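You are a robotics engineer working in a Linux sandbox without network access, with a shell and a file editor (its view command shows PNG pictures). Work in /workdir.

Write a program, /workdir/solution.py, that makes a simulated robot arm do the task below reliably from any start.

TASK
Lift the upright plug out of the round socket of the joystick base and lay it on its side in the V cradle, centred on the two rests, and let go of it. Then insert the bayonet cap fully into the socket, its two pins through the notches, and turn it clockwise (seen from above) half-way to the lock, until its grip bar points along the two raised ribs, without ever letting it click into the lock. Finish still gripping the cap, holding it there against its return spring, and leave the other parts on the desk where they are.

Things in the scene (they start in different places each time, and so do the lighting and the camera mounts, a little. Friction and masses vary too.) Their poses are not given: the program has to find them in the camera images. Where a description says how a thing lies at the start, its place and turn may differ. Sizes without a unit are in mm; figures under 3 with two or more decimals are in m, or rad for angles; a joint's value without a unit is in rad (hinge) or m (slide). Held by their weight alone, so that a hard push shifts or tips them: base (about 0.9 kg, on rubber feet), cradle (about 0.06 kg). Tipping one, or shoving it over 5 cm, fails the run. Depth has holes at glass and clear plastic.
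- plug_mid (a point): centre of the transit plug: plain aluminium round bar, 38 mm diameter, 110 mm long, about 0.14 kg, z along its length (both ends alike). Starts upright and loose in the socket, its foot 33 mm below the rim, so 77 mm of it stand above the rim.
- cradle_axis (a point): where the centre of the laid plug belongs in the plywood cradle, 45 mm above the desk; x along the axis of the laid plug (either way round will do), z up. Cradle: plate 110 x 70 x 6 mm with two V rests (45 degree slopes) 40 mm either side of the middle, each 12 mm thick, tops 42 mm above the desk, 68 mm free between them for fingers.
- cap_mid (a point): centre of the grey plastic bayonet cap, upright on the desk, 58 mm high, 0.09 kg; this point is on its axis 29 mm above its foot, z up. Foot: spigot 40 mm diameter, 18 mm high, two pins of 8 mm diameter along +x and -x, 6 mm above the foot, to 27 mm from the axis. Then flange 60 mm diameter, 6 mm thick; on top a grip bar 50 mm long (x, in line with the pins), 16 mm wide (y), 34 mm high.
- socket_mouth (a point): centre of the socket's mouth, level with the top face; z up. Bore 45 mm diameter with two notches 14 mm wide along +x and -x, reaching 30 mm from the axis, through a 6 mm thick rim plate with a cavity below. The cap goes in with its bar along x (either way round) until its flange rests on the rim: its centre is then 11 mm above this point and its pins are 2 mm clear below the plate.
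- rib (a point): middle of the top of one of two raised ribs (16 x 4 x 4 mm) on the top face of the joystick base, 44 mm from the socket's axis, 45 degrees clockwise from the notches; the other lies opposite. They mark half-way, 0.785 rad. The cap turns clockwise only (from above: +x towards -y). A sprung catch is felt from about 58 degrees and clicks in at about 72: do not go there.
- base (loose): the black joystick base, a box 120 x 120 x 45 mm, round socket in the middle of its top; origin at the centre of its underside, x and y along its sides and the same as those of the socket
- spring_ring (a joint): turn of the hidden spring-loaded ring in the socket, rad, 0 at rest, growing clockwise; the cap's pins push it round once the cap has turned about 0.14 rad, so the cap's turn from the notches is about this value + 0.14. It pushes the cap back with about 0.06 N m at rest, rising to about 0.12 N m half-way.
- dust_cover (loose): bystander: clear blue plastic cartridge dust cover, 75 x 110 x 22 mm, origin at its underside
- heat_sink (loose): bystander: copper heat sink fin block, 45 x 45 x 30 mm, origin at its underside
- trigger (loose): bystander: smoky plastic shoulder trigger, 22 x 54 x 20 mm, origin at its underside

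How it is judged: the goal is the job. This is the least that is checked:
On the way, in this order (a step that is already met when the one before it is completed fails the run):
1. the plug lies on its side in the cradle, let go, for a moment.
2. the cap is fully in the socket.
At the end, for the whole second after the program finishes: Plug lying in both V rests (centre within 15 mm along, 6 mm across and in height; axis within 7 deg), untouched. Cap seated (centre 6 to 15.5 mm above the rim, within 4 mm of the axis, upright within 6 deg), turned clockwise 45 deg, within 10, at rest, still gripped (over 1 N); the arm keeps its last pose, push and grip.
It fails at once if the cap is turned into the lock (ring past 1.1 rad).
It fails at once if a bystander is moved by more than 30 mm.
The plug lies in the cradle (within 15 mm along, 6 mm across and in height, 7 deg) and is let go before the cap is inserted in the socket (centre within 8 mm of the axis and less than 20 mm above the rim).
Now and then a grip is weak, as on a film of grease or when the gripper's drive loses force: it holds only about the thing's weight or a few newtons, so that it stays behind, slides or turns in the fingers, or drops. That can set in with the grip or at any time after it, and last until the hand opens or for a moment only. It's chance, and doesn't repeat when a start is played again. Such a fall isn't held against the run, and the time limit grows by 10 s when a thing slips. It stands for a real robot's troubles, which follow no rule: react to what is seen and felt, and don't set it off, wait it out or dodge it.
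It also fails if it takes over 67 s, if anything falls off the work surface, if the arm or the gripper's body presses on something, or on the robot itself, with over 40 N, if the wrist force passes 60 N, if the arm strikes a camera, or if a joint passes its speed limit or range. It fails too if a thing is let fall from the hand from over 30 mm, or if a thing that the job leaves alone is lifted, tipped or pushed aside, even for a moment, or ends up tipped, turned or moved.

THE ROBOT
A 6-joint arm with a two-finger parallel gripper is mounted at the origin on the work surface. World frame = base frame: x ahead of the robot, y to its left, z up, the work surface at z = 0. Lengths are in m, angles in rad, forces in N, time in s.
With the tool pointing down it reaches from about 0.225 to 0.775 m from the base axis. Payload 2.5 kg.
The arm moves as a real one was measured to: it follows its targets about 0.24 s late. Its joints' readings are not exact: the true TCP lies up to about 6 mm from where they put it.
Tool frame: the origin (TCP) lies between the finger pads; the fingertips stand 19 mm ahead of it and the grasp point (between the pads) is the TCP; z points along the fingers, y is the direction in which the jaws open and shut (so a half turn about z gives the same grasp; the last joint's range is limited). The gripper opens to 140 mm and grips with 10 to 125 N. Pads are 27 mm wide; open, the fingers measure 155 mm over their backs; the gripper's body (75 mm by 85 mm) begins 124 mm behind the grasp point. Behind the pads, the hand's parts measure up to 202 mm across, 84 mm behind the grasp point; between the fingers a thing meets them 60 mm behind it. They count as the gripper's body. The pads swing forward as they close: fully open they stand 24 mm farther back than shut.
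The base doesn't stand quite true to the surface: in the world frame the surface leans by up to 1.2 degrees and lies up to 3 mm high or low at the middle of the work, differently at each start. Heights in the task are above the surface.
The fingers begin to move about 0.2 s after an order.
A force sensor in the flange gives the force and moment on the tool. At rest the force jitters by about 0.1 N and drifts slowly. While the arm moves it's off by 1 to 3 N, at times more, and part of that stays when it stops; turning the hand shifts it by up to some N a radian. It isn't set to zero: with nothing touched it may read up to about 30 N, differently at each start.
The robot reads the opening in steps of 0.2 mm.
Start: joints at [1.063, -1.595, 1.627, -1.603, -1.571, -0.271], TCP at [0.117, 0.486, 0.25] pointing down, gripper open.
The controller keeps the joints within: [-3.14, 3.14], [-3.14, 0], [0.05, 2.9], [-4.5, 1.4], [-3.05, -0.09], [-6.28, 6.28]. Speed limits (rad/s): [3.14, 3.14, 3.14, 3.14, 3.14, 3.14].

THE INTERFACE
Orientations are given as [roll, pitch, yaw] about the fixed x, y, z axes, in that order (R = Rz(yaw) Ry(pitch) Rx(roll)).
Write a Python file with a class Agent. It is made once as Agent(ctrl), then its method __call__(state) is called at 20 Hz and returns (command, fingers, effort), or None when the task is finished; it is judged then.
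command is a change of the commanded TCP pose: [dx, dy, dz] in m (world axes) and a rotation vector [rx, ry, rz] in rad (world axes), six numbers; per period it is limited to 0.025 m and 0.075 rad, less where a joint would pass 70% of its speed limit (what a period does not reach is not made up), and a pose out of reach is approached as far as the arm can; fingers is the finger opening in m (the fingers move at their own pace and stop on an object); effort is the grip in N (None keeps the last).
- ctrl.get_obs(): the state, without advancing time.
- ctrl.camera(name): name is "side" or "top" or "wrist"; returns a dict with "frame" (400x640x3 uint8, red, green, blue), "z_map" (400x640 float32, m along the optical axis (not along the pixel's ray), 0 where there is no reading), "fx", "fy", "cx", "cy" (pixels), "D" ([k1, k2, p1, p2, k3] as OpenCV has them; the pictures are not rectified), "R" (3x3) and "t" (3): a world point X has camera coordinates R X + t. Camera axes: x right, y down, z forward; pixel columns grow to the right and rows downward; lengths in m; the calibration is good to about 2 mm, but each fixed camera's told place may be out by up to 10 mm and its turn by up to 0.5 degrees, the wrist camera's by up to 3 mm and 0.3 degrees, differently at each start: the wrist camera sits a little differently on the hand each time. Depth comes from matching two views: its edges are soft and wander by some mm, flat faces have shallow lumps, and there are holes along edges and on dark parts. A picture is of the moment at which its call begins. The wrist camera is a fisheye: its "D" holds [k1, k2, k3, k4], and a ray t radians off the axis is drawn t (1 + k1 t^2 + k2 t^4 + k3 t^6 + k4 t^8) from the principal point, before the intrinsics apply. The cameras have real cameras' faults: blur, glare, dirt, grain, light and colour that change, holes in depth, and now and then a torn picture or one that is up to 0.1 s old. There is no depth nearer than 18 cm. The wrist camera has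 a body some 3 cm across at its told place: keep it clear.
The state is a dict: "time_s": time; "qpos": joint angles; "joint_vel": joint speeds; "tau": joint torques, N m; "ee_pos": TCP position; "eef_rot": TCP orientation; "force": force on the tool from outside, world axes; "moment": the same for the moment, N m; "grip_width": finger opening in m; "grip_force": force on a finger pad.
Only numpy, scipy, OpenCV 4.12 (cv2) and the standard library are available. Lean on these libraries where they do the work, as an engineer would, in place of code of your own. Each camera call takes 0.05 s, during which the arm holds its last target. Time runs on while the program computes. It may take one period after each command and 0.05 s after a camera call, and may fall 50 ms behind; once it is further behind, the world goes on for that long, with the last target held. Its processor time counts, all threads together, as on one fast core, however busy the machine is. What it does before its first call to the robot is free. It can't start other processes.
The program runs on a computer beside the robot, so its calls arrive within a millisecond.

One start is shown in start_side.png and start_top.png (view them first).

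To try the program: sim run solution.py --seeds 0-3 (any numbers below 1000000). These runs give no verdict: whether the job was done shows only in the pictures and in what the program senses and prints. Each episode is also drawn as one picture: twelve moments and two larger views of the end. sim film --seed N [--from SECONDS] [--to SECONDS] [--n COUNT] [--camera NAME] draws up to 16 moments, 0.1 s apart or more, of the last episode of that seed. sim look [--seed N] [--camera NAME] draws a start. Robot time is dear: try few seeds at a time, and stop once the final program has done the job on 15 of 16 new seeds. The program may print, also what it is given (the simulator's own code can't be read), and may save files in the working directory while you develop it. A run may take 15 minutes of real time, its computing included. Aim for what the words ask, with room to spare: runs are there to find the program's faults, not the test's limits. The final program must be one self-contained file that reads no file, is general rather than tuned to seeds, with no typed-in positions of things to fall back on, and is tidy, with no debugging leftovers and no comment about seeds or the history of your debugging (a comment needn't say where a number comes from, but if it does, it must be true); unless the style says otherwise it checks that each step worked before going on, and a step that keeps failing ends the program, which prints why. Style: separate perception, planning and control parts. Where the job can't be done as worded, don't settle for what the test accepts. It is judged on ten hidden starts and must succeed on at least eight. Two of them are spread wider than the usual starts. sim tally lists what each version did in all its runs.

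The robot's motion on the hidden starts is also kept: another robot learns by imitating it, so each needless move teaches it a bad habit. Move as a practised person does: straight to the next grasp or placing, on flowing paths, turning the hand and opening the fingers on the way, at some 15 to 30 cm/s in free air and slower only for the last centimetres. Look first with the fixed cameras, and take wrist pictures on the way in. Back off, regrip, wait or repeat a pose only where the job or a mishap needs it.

View /workdir/start_side.png

View /workdir/start_top.png

```bash
cd /workdir; ls -la; sim --help; sim run --help; sim look --help; sim film --help; nproc; python3 -V; python3 -c "import matplotlib"
```

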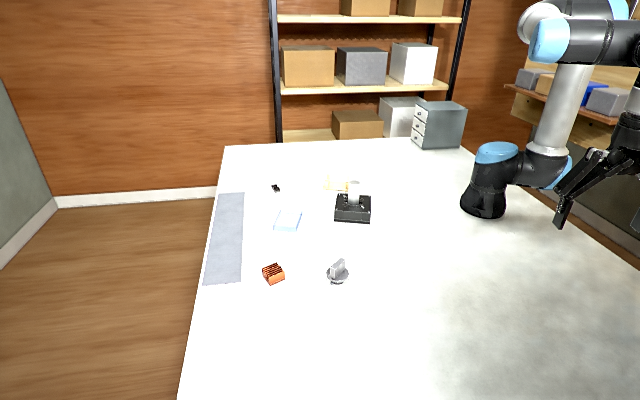

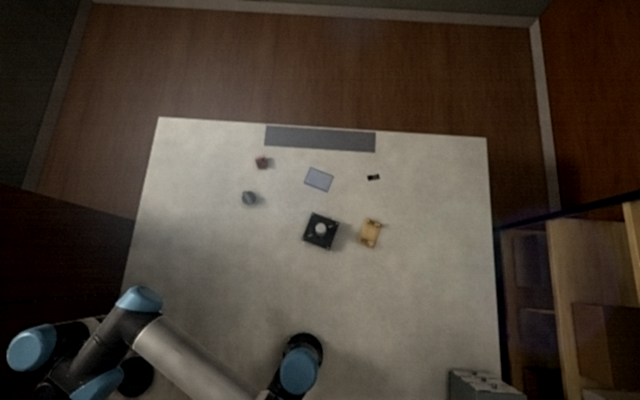

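```text
total 580
drwxr-xr-x  3 agent agent   4096 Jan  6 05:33 .
drwxr-xr-x 23 root  root    4096 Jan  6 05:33 ..
drwxr-xr-x  2 agent agent   4096 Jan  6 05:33 pics
-rw-r--r--  1 agent agent 287354 Jan  1  1970 start_side.png
-rw-r--r--  1 agent agent 290372 Jan  1  1970 start_top.png
usage: sim [-h] {run,look,film,tally} ...

positional arguments:
  {run,look,film,tally}

options:
  -h, --help            show this help message and exit
usage: sim run [-h] [--seeds SEEDS] [--film] program

positional arguments:
  program

options:
  -h, --help     show this help message and exit
  --seeds SEEDS
  --film
usage: sim look [-h] [--seed SEED] [--camera CAMERA]

options:
  -h, --help       show this help message and exit
  --seed SEED
  --camera CAMERA
usage: sim film [-h] [--seed SEED] [--from START] [--to STOP] [--n N]
                [--camera CAMERA]

options:
  -h, --help       show this help message and exit
  --seed SEED
  --from START
  --to STOP
  --n N
  --camera CAMERA
4
Python 3.13.15
Traceback (most recent call last):
  File "<string>", line 1, in <module>
    import matplotlib
ModuleNotFoundError: No module named 'matplotlib'
```

```bash
cd /workdir; mkdir -p dev data; cat > dev/cap0.py <<'E'
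import numpy as np, pickle, os, time
class Agent:
    def __init__(s, ctrl):
        s.c=ctrl
    def __call__(s, st):
        d={n:s.c.camera(n) for n in ("side","top","wrist")}
        d['st']=st
        d['top2']=s.c.camera('top'); d['side2']=s.c.camera('side')
        fn='/workdir/data/s_%d.pkl'%time.time_ns()
        pickle.dump(d,open(fn,'wb'))
        print(fn); print(st)
        for n in ("side","top","wrist"):
            c=d[n]; print(n,{k:np.round(v,4).tolist() for k,v in c.items() if k not in('frame','z_map')}, 'pos',-np.array(c['R']).T@c['t'])
        return None
E
sim run dev/cap0.py --seeds 0-3; ls data pics; sim tally
```

```text
seed 0: ran (1.55 s)
  peaks (forces smoothed over 0.04 s; joint_speed as a share of its limit): {'wrist_N': 0.03, 'joint_speed': 0.0}
  printed:
    /workdir/data/s_1799213649993976972.pkl
    {'time_s': 0.0, 'qpos': array([ 1.062696, -1.5945  ,  1.6272  , -1.6035  , -1.5708  , -0.271308]), 'joint_vel': array([ 0.00074524, -0.00034987, -0.00143846, -0.00088685, -0.0009311 ,
            0.00013234]), 'tau': array([ 1.61703806e-02, -2.31578934e+01, -2.36652591e+01, -2.60918006e+00,
           -5.38787450e-03,  1.49721664e-03]), 'ee_pos': array([0.11729416, 0.48605605, 0.25019886]), 'eef_rot': array([ 3.14158813e+00, -2.55445470e-06,  1.33400400e+00]), 'force': array([ 2.94527907,  4.81158119, -8.00522422]), 'moment': array([ 0.12633748, -0.16952093, -0.05484355]), 'grip_force': 0.0, 'grip_width': 0.140008}
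    side {'fx': 343.7556, 'fy': 343.7556, 'cx': 319.5, 'cy': 199.5, 'D': [-0.0, 0.0, 0.0, 0.0, 0.0], 'R': [[-0.9844, 0.1741, 0.0238], [0.0681, 0.5029, -0.8617], [-0.162, -0.8466, -0.5069]], 't': [0.5774, 0.038, 1.2387]} pos [0.76642744 0.92905764 0.64692527]
    top {'fx': 291.4111, 'fy': 291.2333, 'cx': 320.6222, 'cy': 203.5889, 'D': [0.0, 0.0, 0.0, 0.0, 0.0], 'R': [[-0.0269, -0.9995, -0.0137], [-0.974, 0.0292, -0.2247], [0.225, 0.0073, -0.9743]], 't': [-0.0253, 0.5834, 1.0834]} pos [ 0.32378914 -0.05023026  1.18637307]
    wrist {'fx': 180.9111, 'fy': 161.0111, 'cx': 320.1722, 'cy': 202.3444, 'D': [-0.0148, -0.0311, 0.0098, -0.001], 'R': [[0.972, -0.2348, -0.0003], [-0.2299, -0.952, 0.2019], [-0.0477, -0.1962, -0.9794]], 't': [0.0039, 0.463, 0.5605]} pos [0.12937938 0.55168293 0.4554326 ]
seed 1: ran (1.55 s)
  peaks (forces smoothed over 0.04 s; joint_speed as a share of its limit): {'wrist_N': 0.02, 'joint_speed': 0.0}
  printed:
    /workdir/data/s_1799213650121740505.pkl
    {'time_s': 0.0, 'qpos': array([ 1.062696, -1.5945  ,  1.6272  , -1.6035  , -1.5708  , -0.271296]), 'joint_vel': array([-2.27071885e-06,  1.50720113e-04, -1.69501774e-03,  6.87842930e-04,
            2.91153725e-04,  1.36359787e-03]), 'tau': array([-4.73859368e-01, -2.23638155e+01, -2.37112934e+01, -2.64391768e+00,
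           -1.67298360e-02,  3.68413774e-03]), 'ee_pos': array([0.11729416, 0.48605605, 0.25019886]), 'eef_rot': array([ 3.14158813e+00, -2.55450898e-06,  1.33399200e+00]), 'force': array([ 0.48189892, -5.19252096, -2.08059232]), 'moment': array([-0.05165045,  0.01883614, -0.04934368]), 'grip_force': 0.0, 'grip_width': 0.140008}
    side {'fx': 343.7556, 'fy': 343.7556, 'cx': 319.5, 'cy': 199.5, 'D': [-0.0, 0.0, 0.0, 0.0, 0.0], 'R': [[-0.9796, 0.2011, -0.0018], [0.102, 0.4892, -0.8662], [-0.1733, -0.8487, -0.4997]], 't': [0.5707, 0.0134, 1.2633]} pos [0.77658965 0.95082235 0.64399598]
    top {'fx': 291.4111, 'fy': 291.2333, 'cx': 320.6222, 'cy': 203.5889, 'D': [0.0, 0.0, 0.0, 0.0, 0.0], 'R': [[-0.0384, -0.9992, -0.0108], [-0.9754, 0.0399, -0.2168], [0.217, 0.0022, -0.9762]], 't': [0.0017, 0.5753, 1.1075]} pos [ 0.32086863 -0.02362115  1.20584475]
    wrist {'fx': 180.9111, 'fy': 161.0111, 'cx': 320.1722, 'cy': 202.3444, 'D': [-0.0148, -0.0311, 0.0098, -0.001], 'R': [[0.972, -0.2348, -0.0003], [-0.2299, -0.952, 0.2019], [-0.0477, -0.1962, -0.9794]], 't': [0.0039, 0.463, 0.5605]} pos [0.12938055 0.55168257 0.45543151]
seed 2: ran (1.55 s)
  peaks (forces smoothed over 0.04 s; joint_speed as a share of its limit): {'wrist_N': 0.04, 'joint_speed': 0.0}
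  printed:
    /workdir/data/s_1799213650074264719.pkl
    {'time_s': 0.0, 'qpos': array([ 1.062708, -1.5945  ,  1.6272  , -1.6035  , -1.5708  , -0.271296]), 'joint_vel': array([-0.00037792, -0.00046049,  0.00103703,  0.00012377,  0.00123948,
           -0.00116652]), 'tau': array([ 1.31586915e-01, -2.33503956e+01, -2.36523755e+01, -2.60073060e+00,
           -1.30830435e-03, -2.76983114e-03]), 'ee_pos': array([0.11728833, 0.48605746, 0.25019886]), 'eef_rot': array([ 3.14158813e+00, -2.55450898e-06,  1.33400400e+00]), 'force': array([-0.22780346, -1.48084486, -7.0310069 ]), 'moment': array([ 0.04852865,  0.1005009 , -0.02199608]), 'grip_force': 0.0, 'grip_width': 0.140008}
    side {'fx': 343.7556, 'fy': 343.7556, 'cx': 319.5, 'cy': 199.5, 'D': [-0.0, 0.0, 0.0, 0.0, 0.0], 'R': [[-0.9869, 0.1611, 0.0009], [0.0843, 0.5216, -0.849], [-0.1372, -0.8379, -0.5283]], 't': [0.5978, 0.0232, 1.2597]} pos [0.76088922 0.94710624 0.68466452]
    top {'fx': 291.4111, 'fy': 291.2333, 'cx': 320.6222, 'cy': 203.5889, 'D': [0.0, 0.0, 0.0, 0.0, 0.0], 'R': [[-0.0958, -0.9953, -0.0125], [-0.9676, 0.096, -0.2336], [0.2337, -0.0103, -0.9722]], 't': [0.0184, 0.5868, 1.1034]} pos [ 0.31160317 -0.02669841  1.21008035]
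    wrist {'fx': 180.9111, 'fy': 161.0111, 'cx': 320.1722, 'cy': 202.3444, 'D': [-0.0148, -0.0311, 0.0098, -0.001], 'R': [[0.972, -0.2348, -0.0003], [-0.2299, -0.952, 0.2019], [-0.0477, -0.1962, -0.9794]], 't': [0.0039, 0.463, 0.5605]} pos [0.12938256 0.55168407 0.45543045]
seed 3: ran (1.55 s)
  peaks (forces smoothed over 0.04 s; joint_speed as a share of its limit): {'wrist_N': 0.04, 'joint_speed': 0.0}
  printed:
    /workdir/data/s_1799213649894232429.pkl
    {'time_s': 0.0, 'qpos': array([ 1.062696, -1.5945  ,  1.6272  , -1.6035  , -1.5708  , -0.271296]), 'joint_vel': array([-7.70221304e-04,  7.77888293e-04, -5.20623909e-05,  9.83647956e-04,
           -5.61377578e-04, -6.05553691e-04]), 'tau': array([ 5.61117816e-01, -2.33955856e+01, -2.36480808e+01, -2.59419638e+00,
            3.54489703e-02, -6.14381129e-04]), 'ee_pos': array([0.11729416, 0.48605605, 0.25019886]), 'eef_rot': array([ 3.14158813e+00, -2.55450898e-06,  1.33399200e+00]), 'force': array([2.4551828 , 0.3952194 , 1.02051642]), 'moment': array([ 0.00836042, -0.03455427, -0.01336455]), 'grip_force': 0.0, 'grip_width': 0.140008}
    side {'fx': 343.7556, 'fy': 343.7556, 'cx': 319.5, 'cy': 199.5, 'D': [-0.0, 0.0, 0.0, 0.0, 0.0], 'R': [[-0.9846, 0.1743, -0.0128], [0.0948, 0.4707, -0.8772], [-0.1469, -0.8649, -0.48]], 't': [0.5625, 0.0425, 1.2467]} pos [0.73297166 0.96020973 0.64289238]
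    top {'fx': 291.4111, 'fy': 291.2333, 'cx': 320.6222, 'cy': 203.5889, 'D': [0.0, 0.0, 0.0, 0.0, 0.0], 'R': [[0.0896, -0.996, 0.0062], [-0.9717, -0.0888, -0.2187], [0.2184, 0.0136, -0.9758]], 't': [-0.068, 0.5562, 1.1089]} pos [ 0.30445258 -0.03340088  1.20406885]
    wrist {'fx': 180.9111, 'fy': 161.0111, 'cx': 320.1722, 'cy': 202.3444, 'D': [-0.0148, -0.0311, 0.0098, -0.001], 'R': [[0.972, -0.2348, -0.0003], [-0.2299, -0.952, 0.2019], [-0.0477, -0.1962, -0.9794]], 't': [0.0039, 0.463, 0.5605]} pos [0.12938029 0.55168307 0.45543191]
4 run
data:
s_1799213649894232429.pkl
s_1799213649993976972.pkl
s_1799213650074264719.pkl
s_1799213650121740505.pkl

pics:
version 1, dev/cap0.py: 4 runs, on seeds 0-3; peak wrist force 0 N, highest fall 0 mm, largest shift of a thing to be left alone 0 mm
The program as it stands hasn't run.
```

```bash
cd /workdir; cd data; mv s_1799213649993976972.pkl s0.pkl; mv s_1799213650121740505.pkl s1.pkl; mv s_1799213650074264719.pkl s2.pkl; mv s_1799213649894232429.pkl s3.pkl; cd ..
cat > dev/v0.py <<'E'
import pickle,cv2,numpy as np
rows=[]
for i in range(4):
    d=pickle.load(open(f'data/s{i}.pkl','rb'))
    rows.append(np.hstack([d[n]['frame'][:,:,::-1] for n in('side','top','wrist')]))
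cv2.imwrite('pics/a.png',np.vstack(rows))
rows=[]
for i in range(4):
    d=pickle.load(open(f'data/s{i}.pkl','rb'))
    r=[]
    for n in('side','top','wrist'):
        c=d[n];z=c['z_map'];v,u=np.mgrid[:400,:640]
        uv=np.stack([u,v],-1).reshape(-1,1,2).astype(np.float64)
        K=np.array([[c['fx'],0,c['cx']],[0,c['fy'],c['cy']],[0,0,1]])
        xy=(cv2.fisheye.undistortPoints(uv,K,np.array(c['D'])) if n=='wrist' else cv2.undistortPoints(uv,K,np.array(c['D']))).reshape(400,640,2)
        P=np.dstack([xy*z[...,None],z]); W=(P-c['t'])@np.array(c['R'])
        im=cv2.applyColorMap(np.clip((W[...,2]+.03)/.16*255,0,255).astype(np.uint8),cv2.COLORMAP_TURBO); im[z==0]=0
        r.append(im)
    rows.append(np.hstack(r))
cv2.imwrite('pics/b.png',np.vstack(rows))
E
python3 dev/v0.py
```

View /workdir/pics/a.png

View /workdir/pics/b.png

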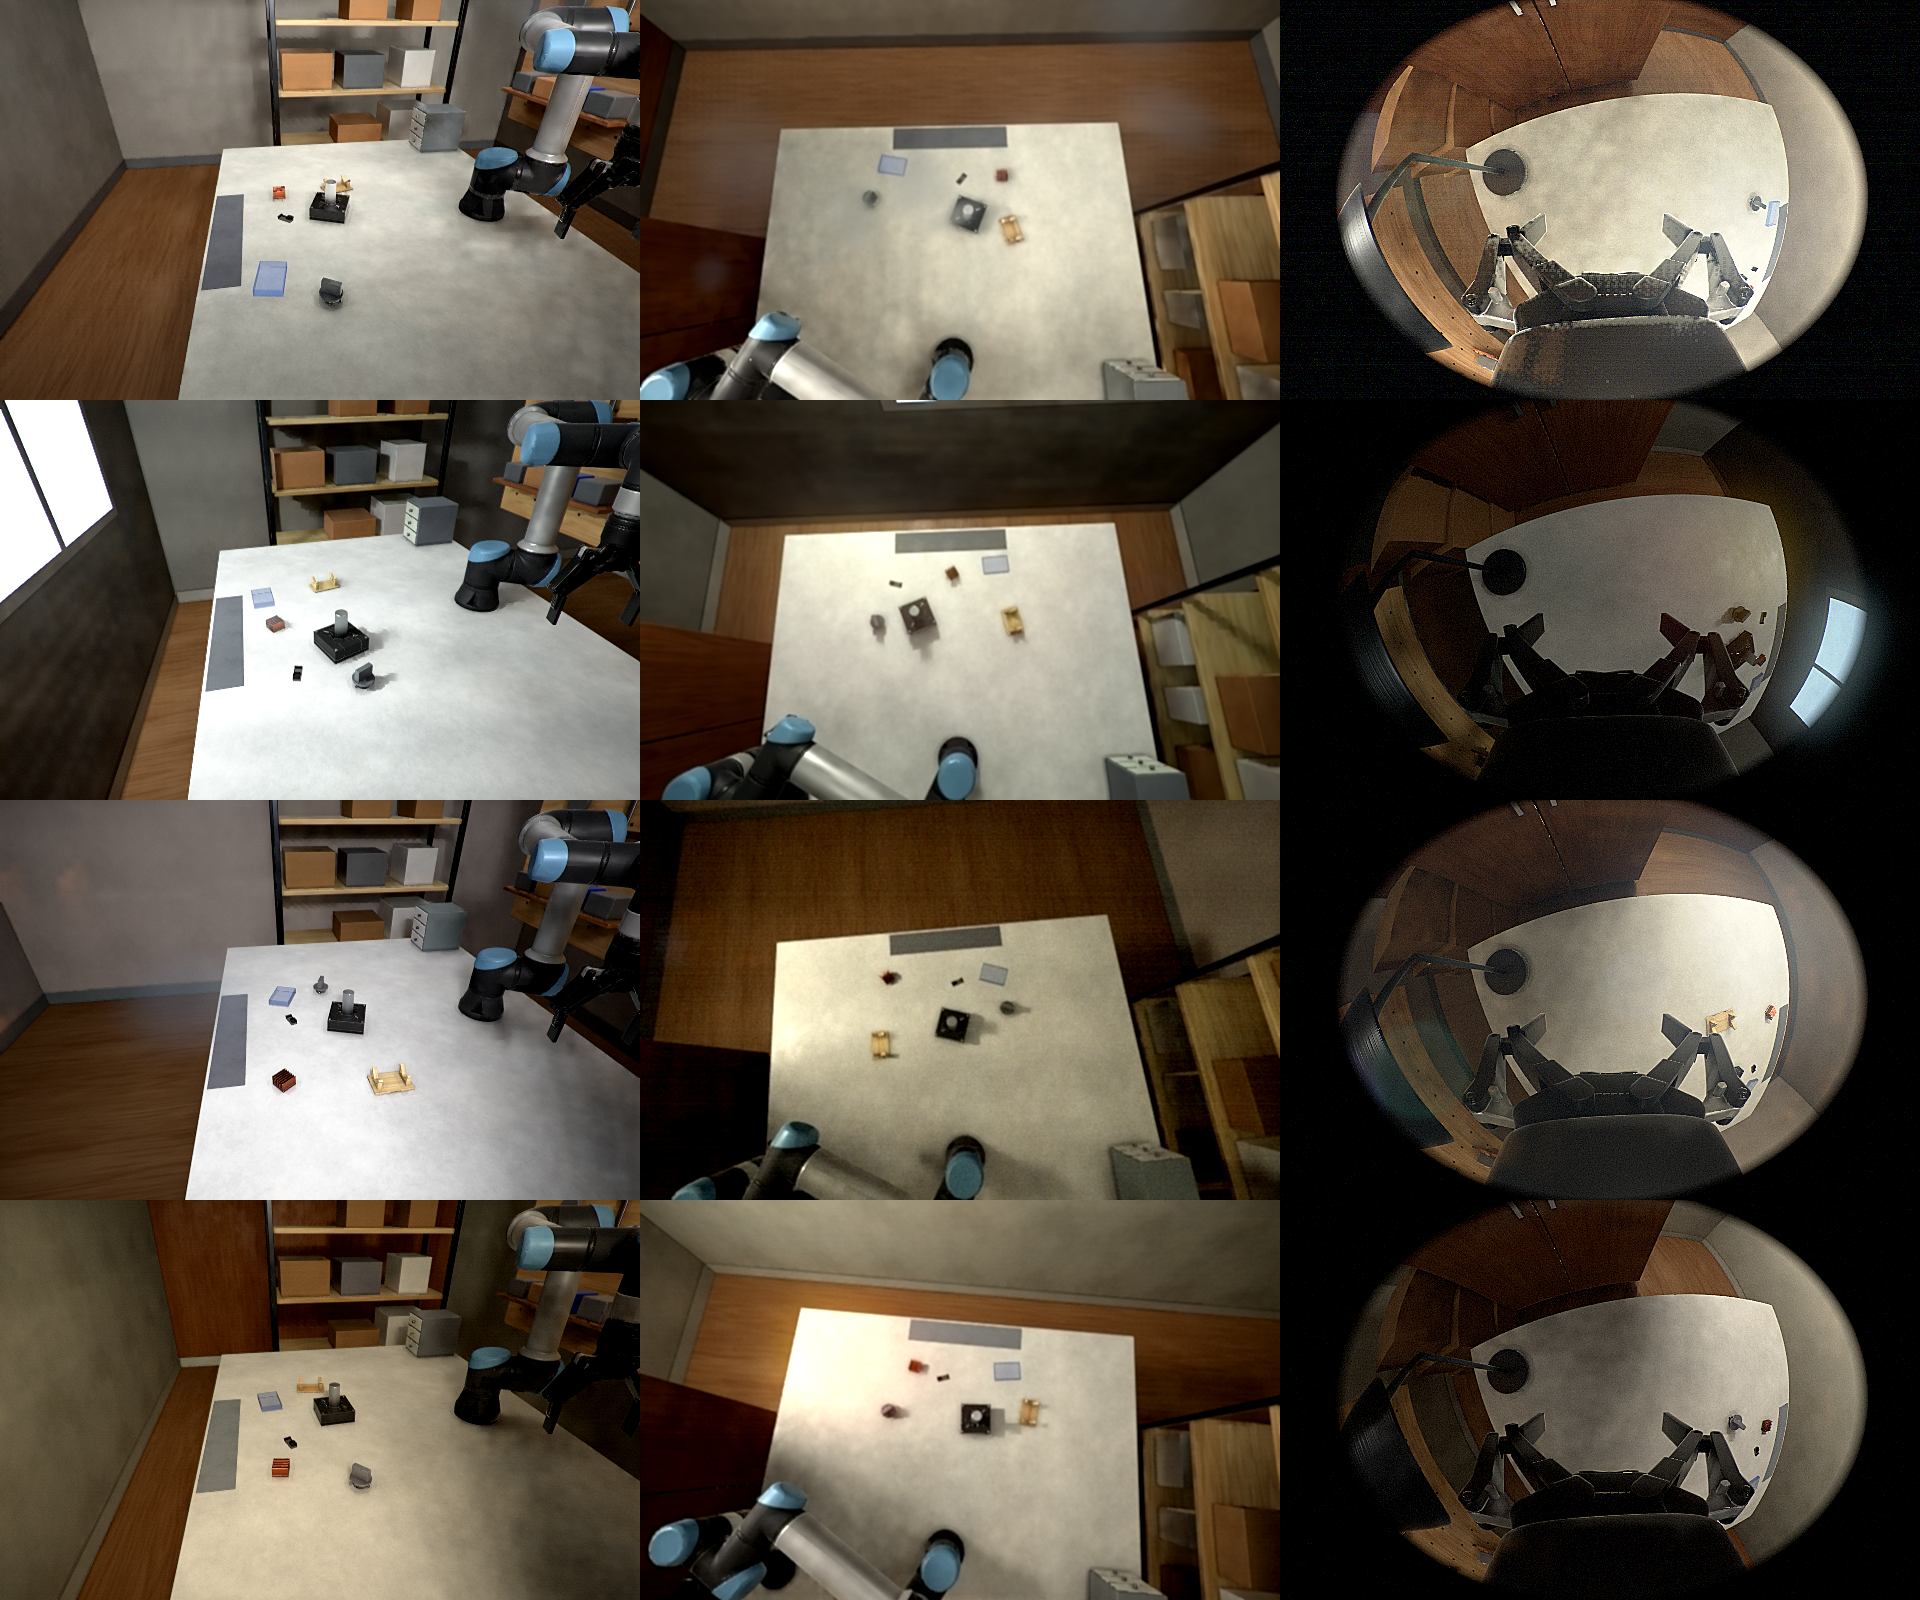

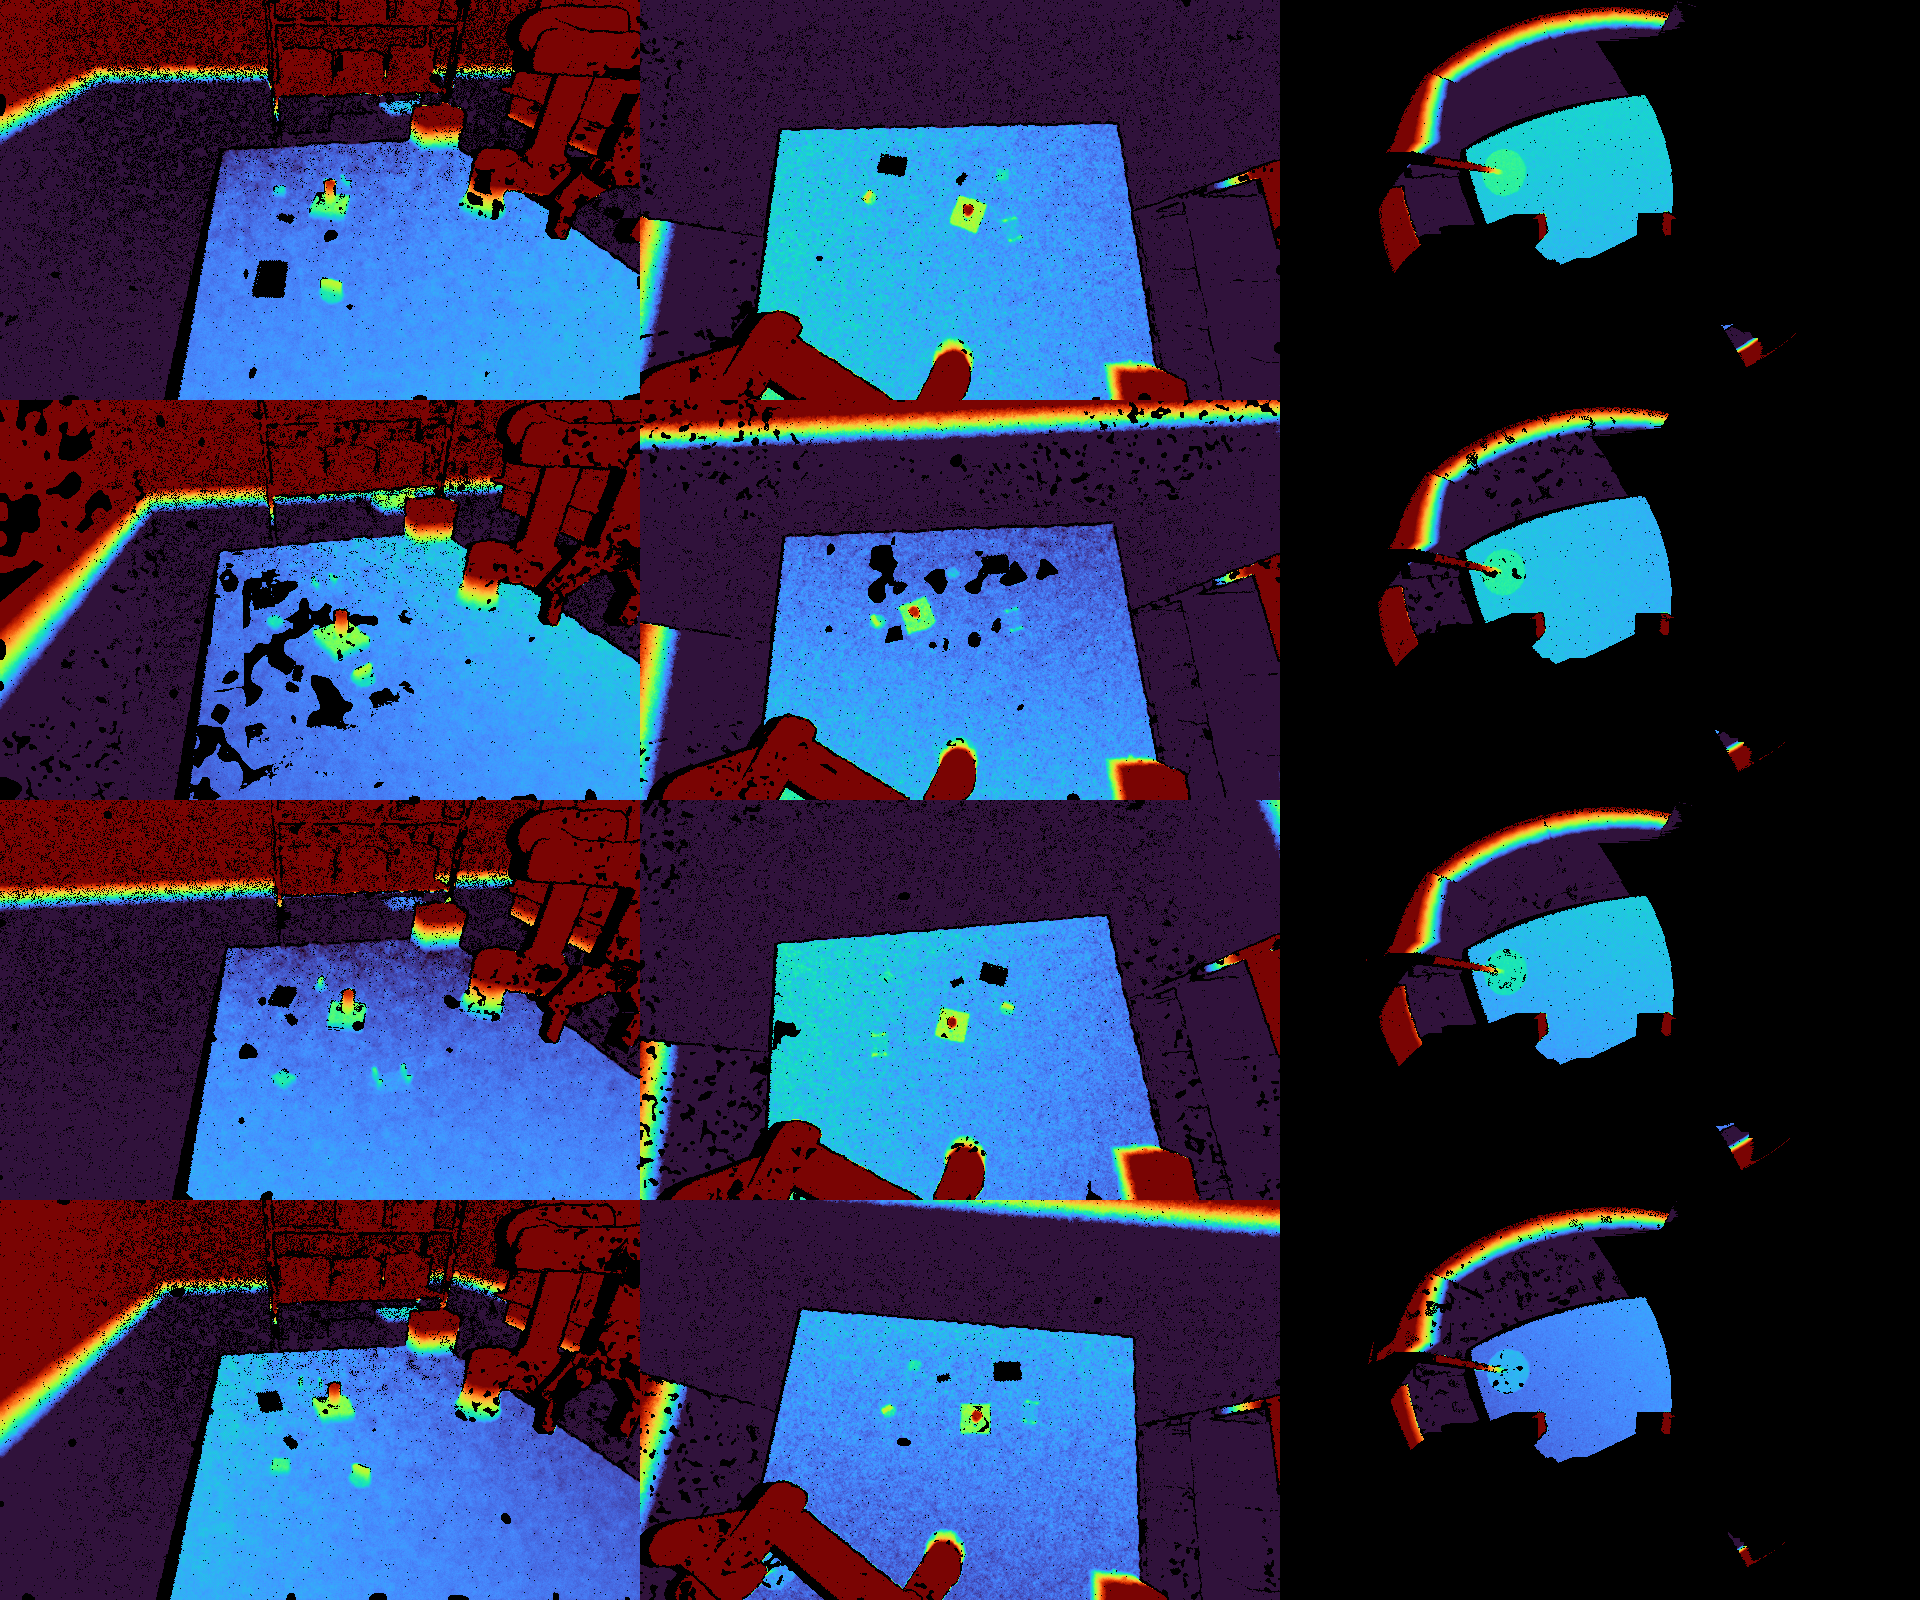

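```bash
cd /workdir; cat > dev/util.py <<'E'
import pickle,cv2,numpy as np
def Kof(c): return np.array([[c['fx'],0,c['cx']],[0,c['fy'],c['cy']],[0,0,1]])
def cloud(c,fish):
    z=c['z_map'];v,u=np.mgrid[:400,:640]
    uv=np.stack([u,v],-1).reshape(-1,1,2).astype(np.float64)
    xy=(cv2.fisheye.undistortPoints(uv,Kof(c),np.array(c['D'])) if fish else cv2.undistortPoints(uv,Kof(c),np.array(c['D']))).reshape(400,640,2)
    P=np.dstack([xy*z[...,None],z]); return (P-c['t'])@np.array(c['R'])
def plane(W,ok):
    P=W[ok]
    for th in(.03,.012,.006,.005):
        if th==.03: m=abs(P[:,2])<th
        else: m=abs(P[:,2]-A@p)<th
        A=np.c_[P[:,:2],np.ones(len(P))]; p=np.linalg.lstsq(A[m],P[m,2],rcond=None)[0]
    return p,np.std((P[:,2]-A@p)[m])
E
cat > dev/v1.py <<'E'
import sys; sys.path.insert(0,'dev')
from util import *
rows=[]
for i in range(4):
    d=pickle.load(open(f'data/s{i}.pkl','rb')); r=[]
    for n,(x0,y0) in (('top',(210,140)),('side',(230,170))):
        c=d[n];W=cloud(c,False);ok=(c['z_map']>0)&(W[...,0]>.25)&(W[...,0]<.8)&(abs(W[...,1])<.45)
        p,s=plane(W,ok);print(i,n,p.round(4),s.round(4))
        h=W[...,2]-W[...,0]*p[0]-W[...,1]*p[1]-p[2]
        im=cv2.applyColorMap(np.clip((h+.01)/.08*255,0,255).astype(np.uint8),cv2.COLORMAP_TURBO); im[c['z_map']==0]=0
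        for a in (c['frame'][:,:,::-1],im): r.append(cv2.resize(a[y0:y0+135,x0:x0+195],None,fx=2.5,fy=2.5,interpolation=cv2.INTER_CUBIC))
    rows.append(np.hstack(r))
cv2.imwrite('pics/a.png',np.vstack(rows))
E
python3 dev/v1.py
```

View /workdir/pics/a.png

```text
0 top [-0.0024  0.0125  0.0076] 0.0026
0 side [-0.0066  0.015  -0.0021] 0.002
1 top [-0.0202  0.0065  0.006 ] 0.0026
1 side [-0.0208 -0.0029  0.0095] 0.0021
2 top [0.0072 0.0152 0.0026] 0.0026
2 side [ 0.0109  0.0173 -0.0147] 0.0021
3 top [ 0.0174  0.     -0.0088] 0.0026
3 side [ 0.0211 -0.0029 -0.01  ] 0.0021
```

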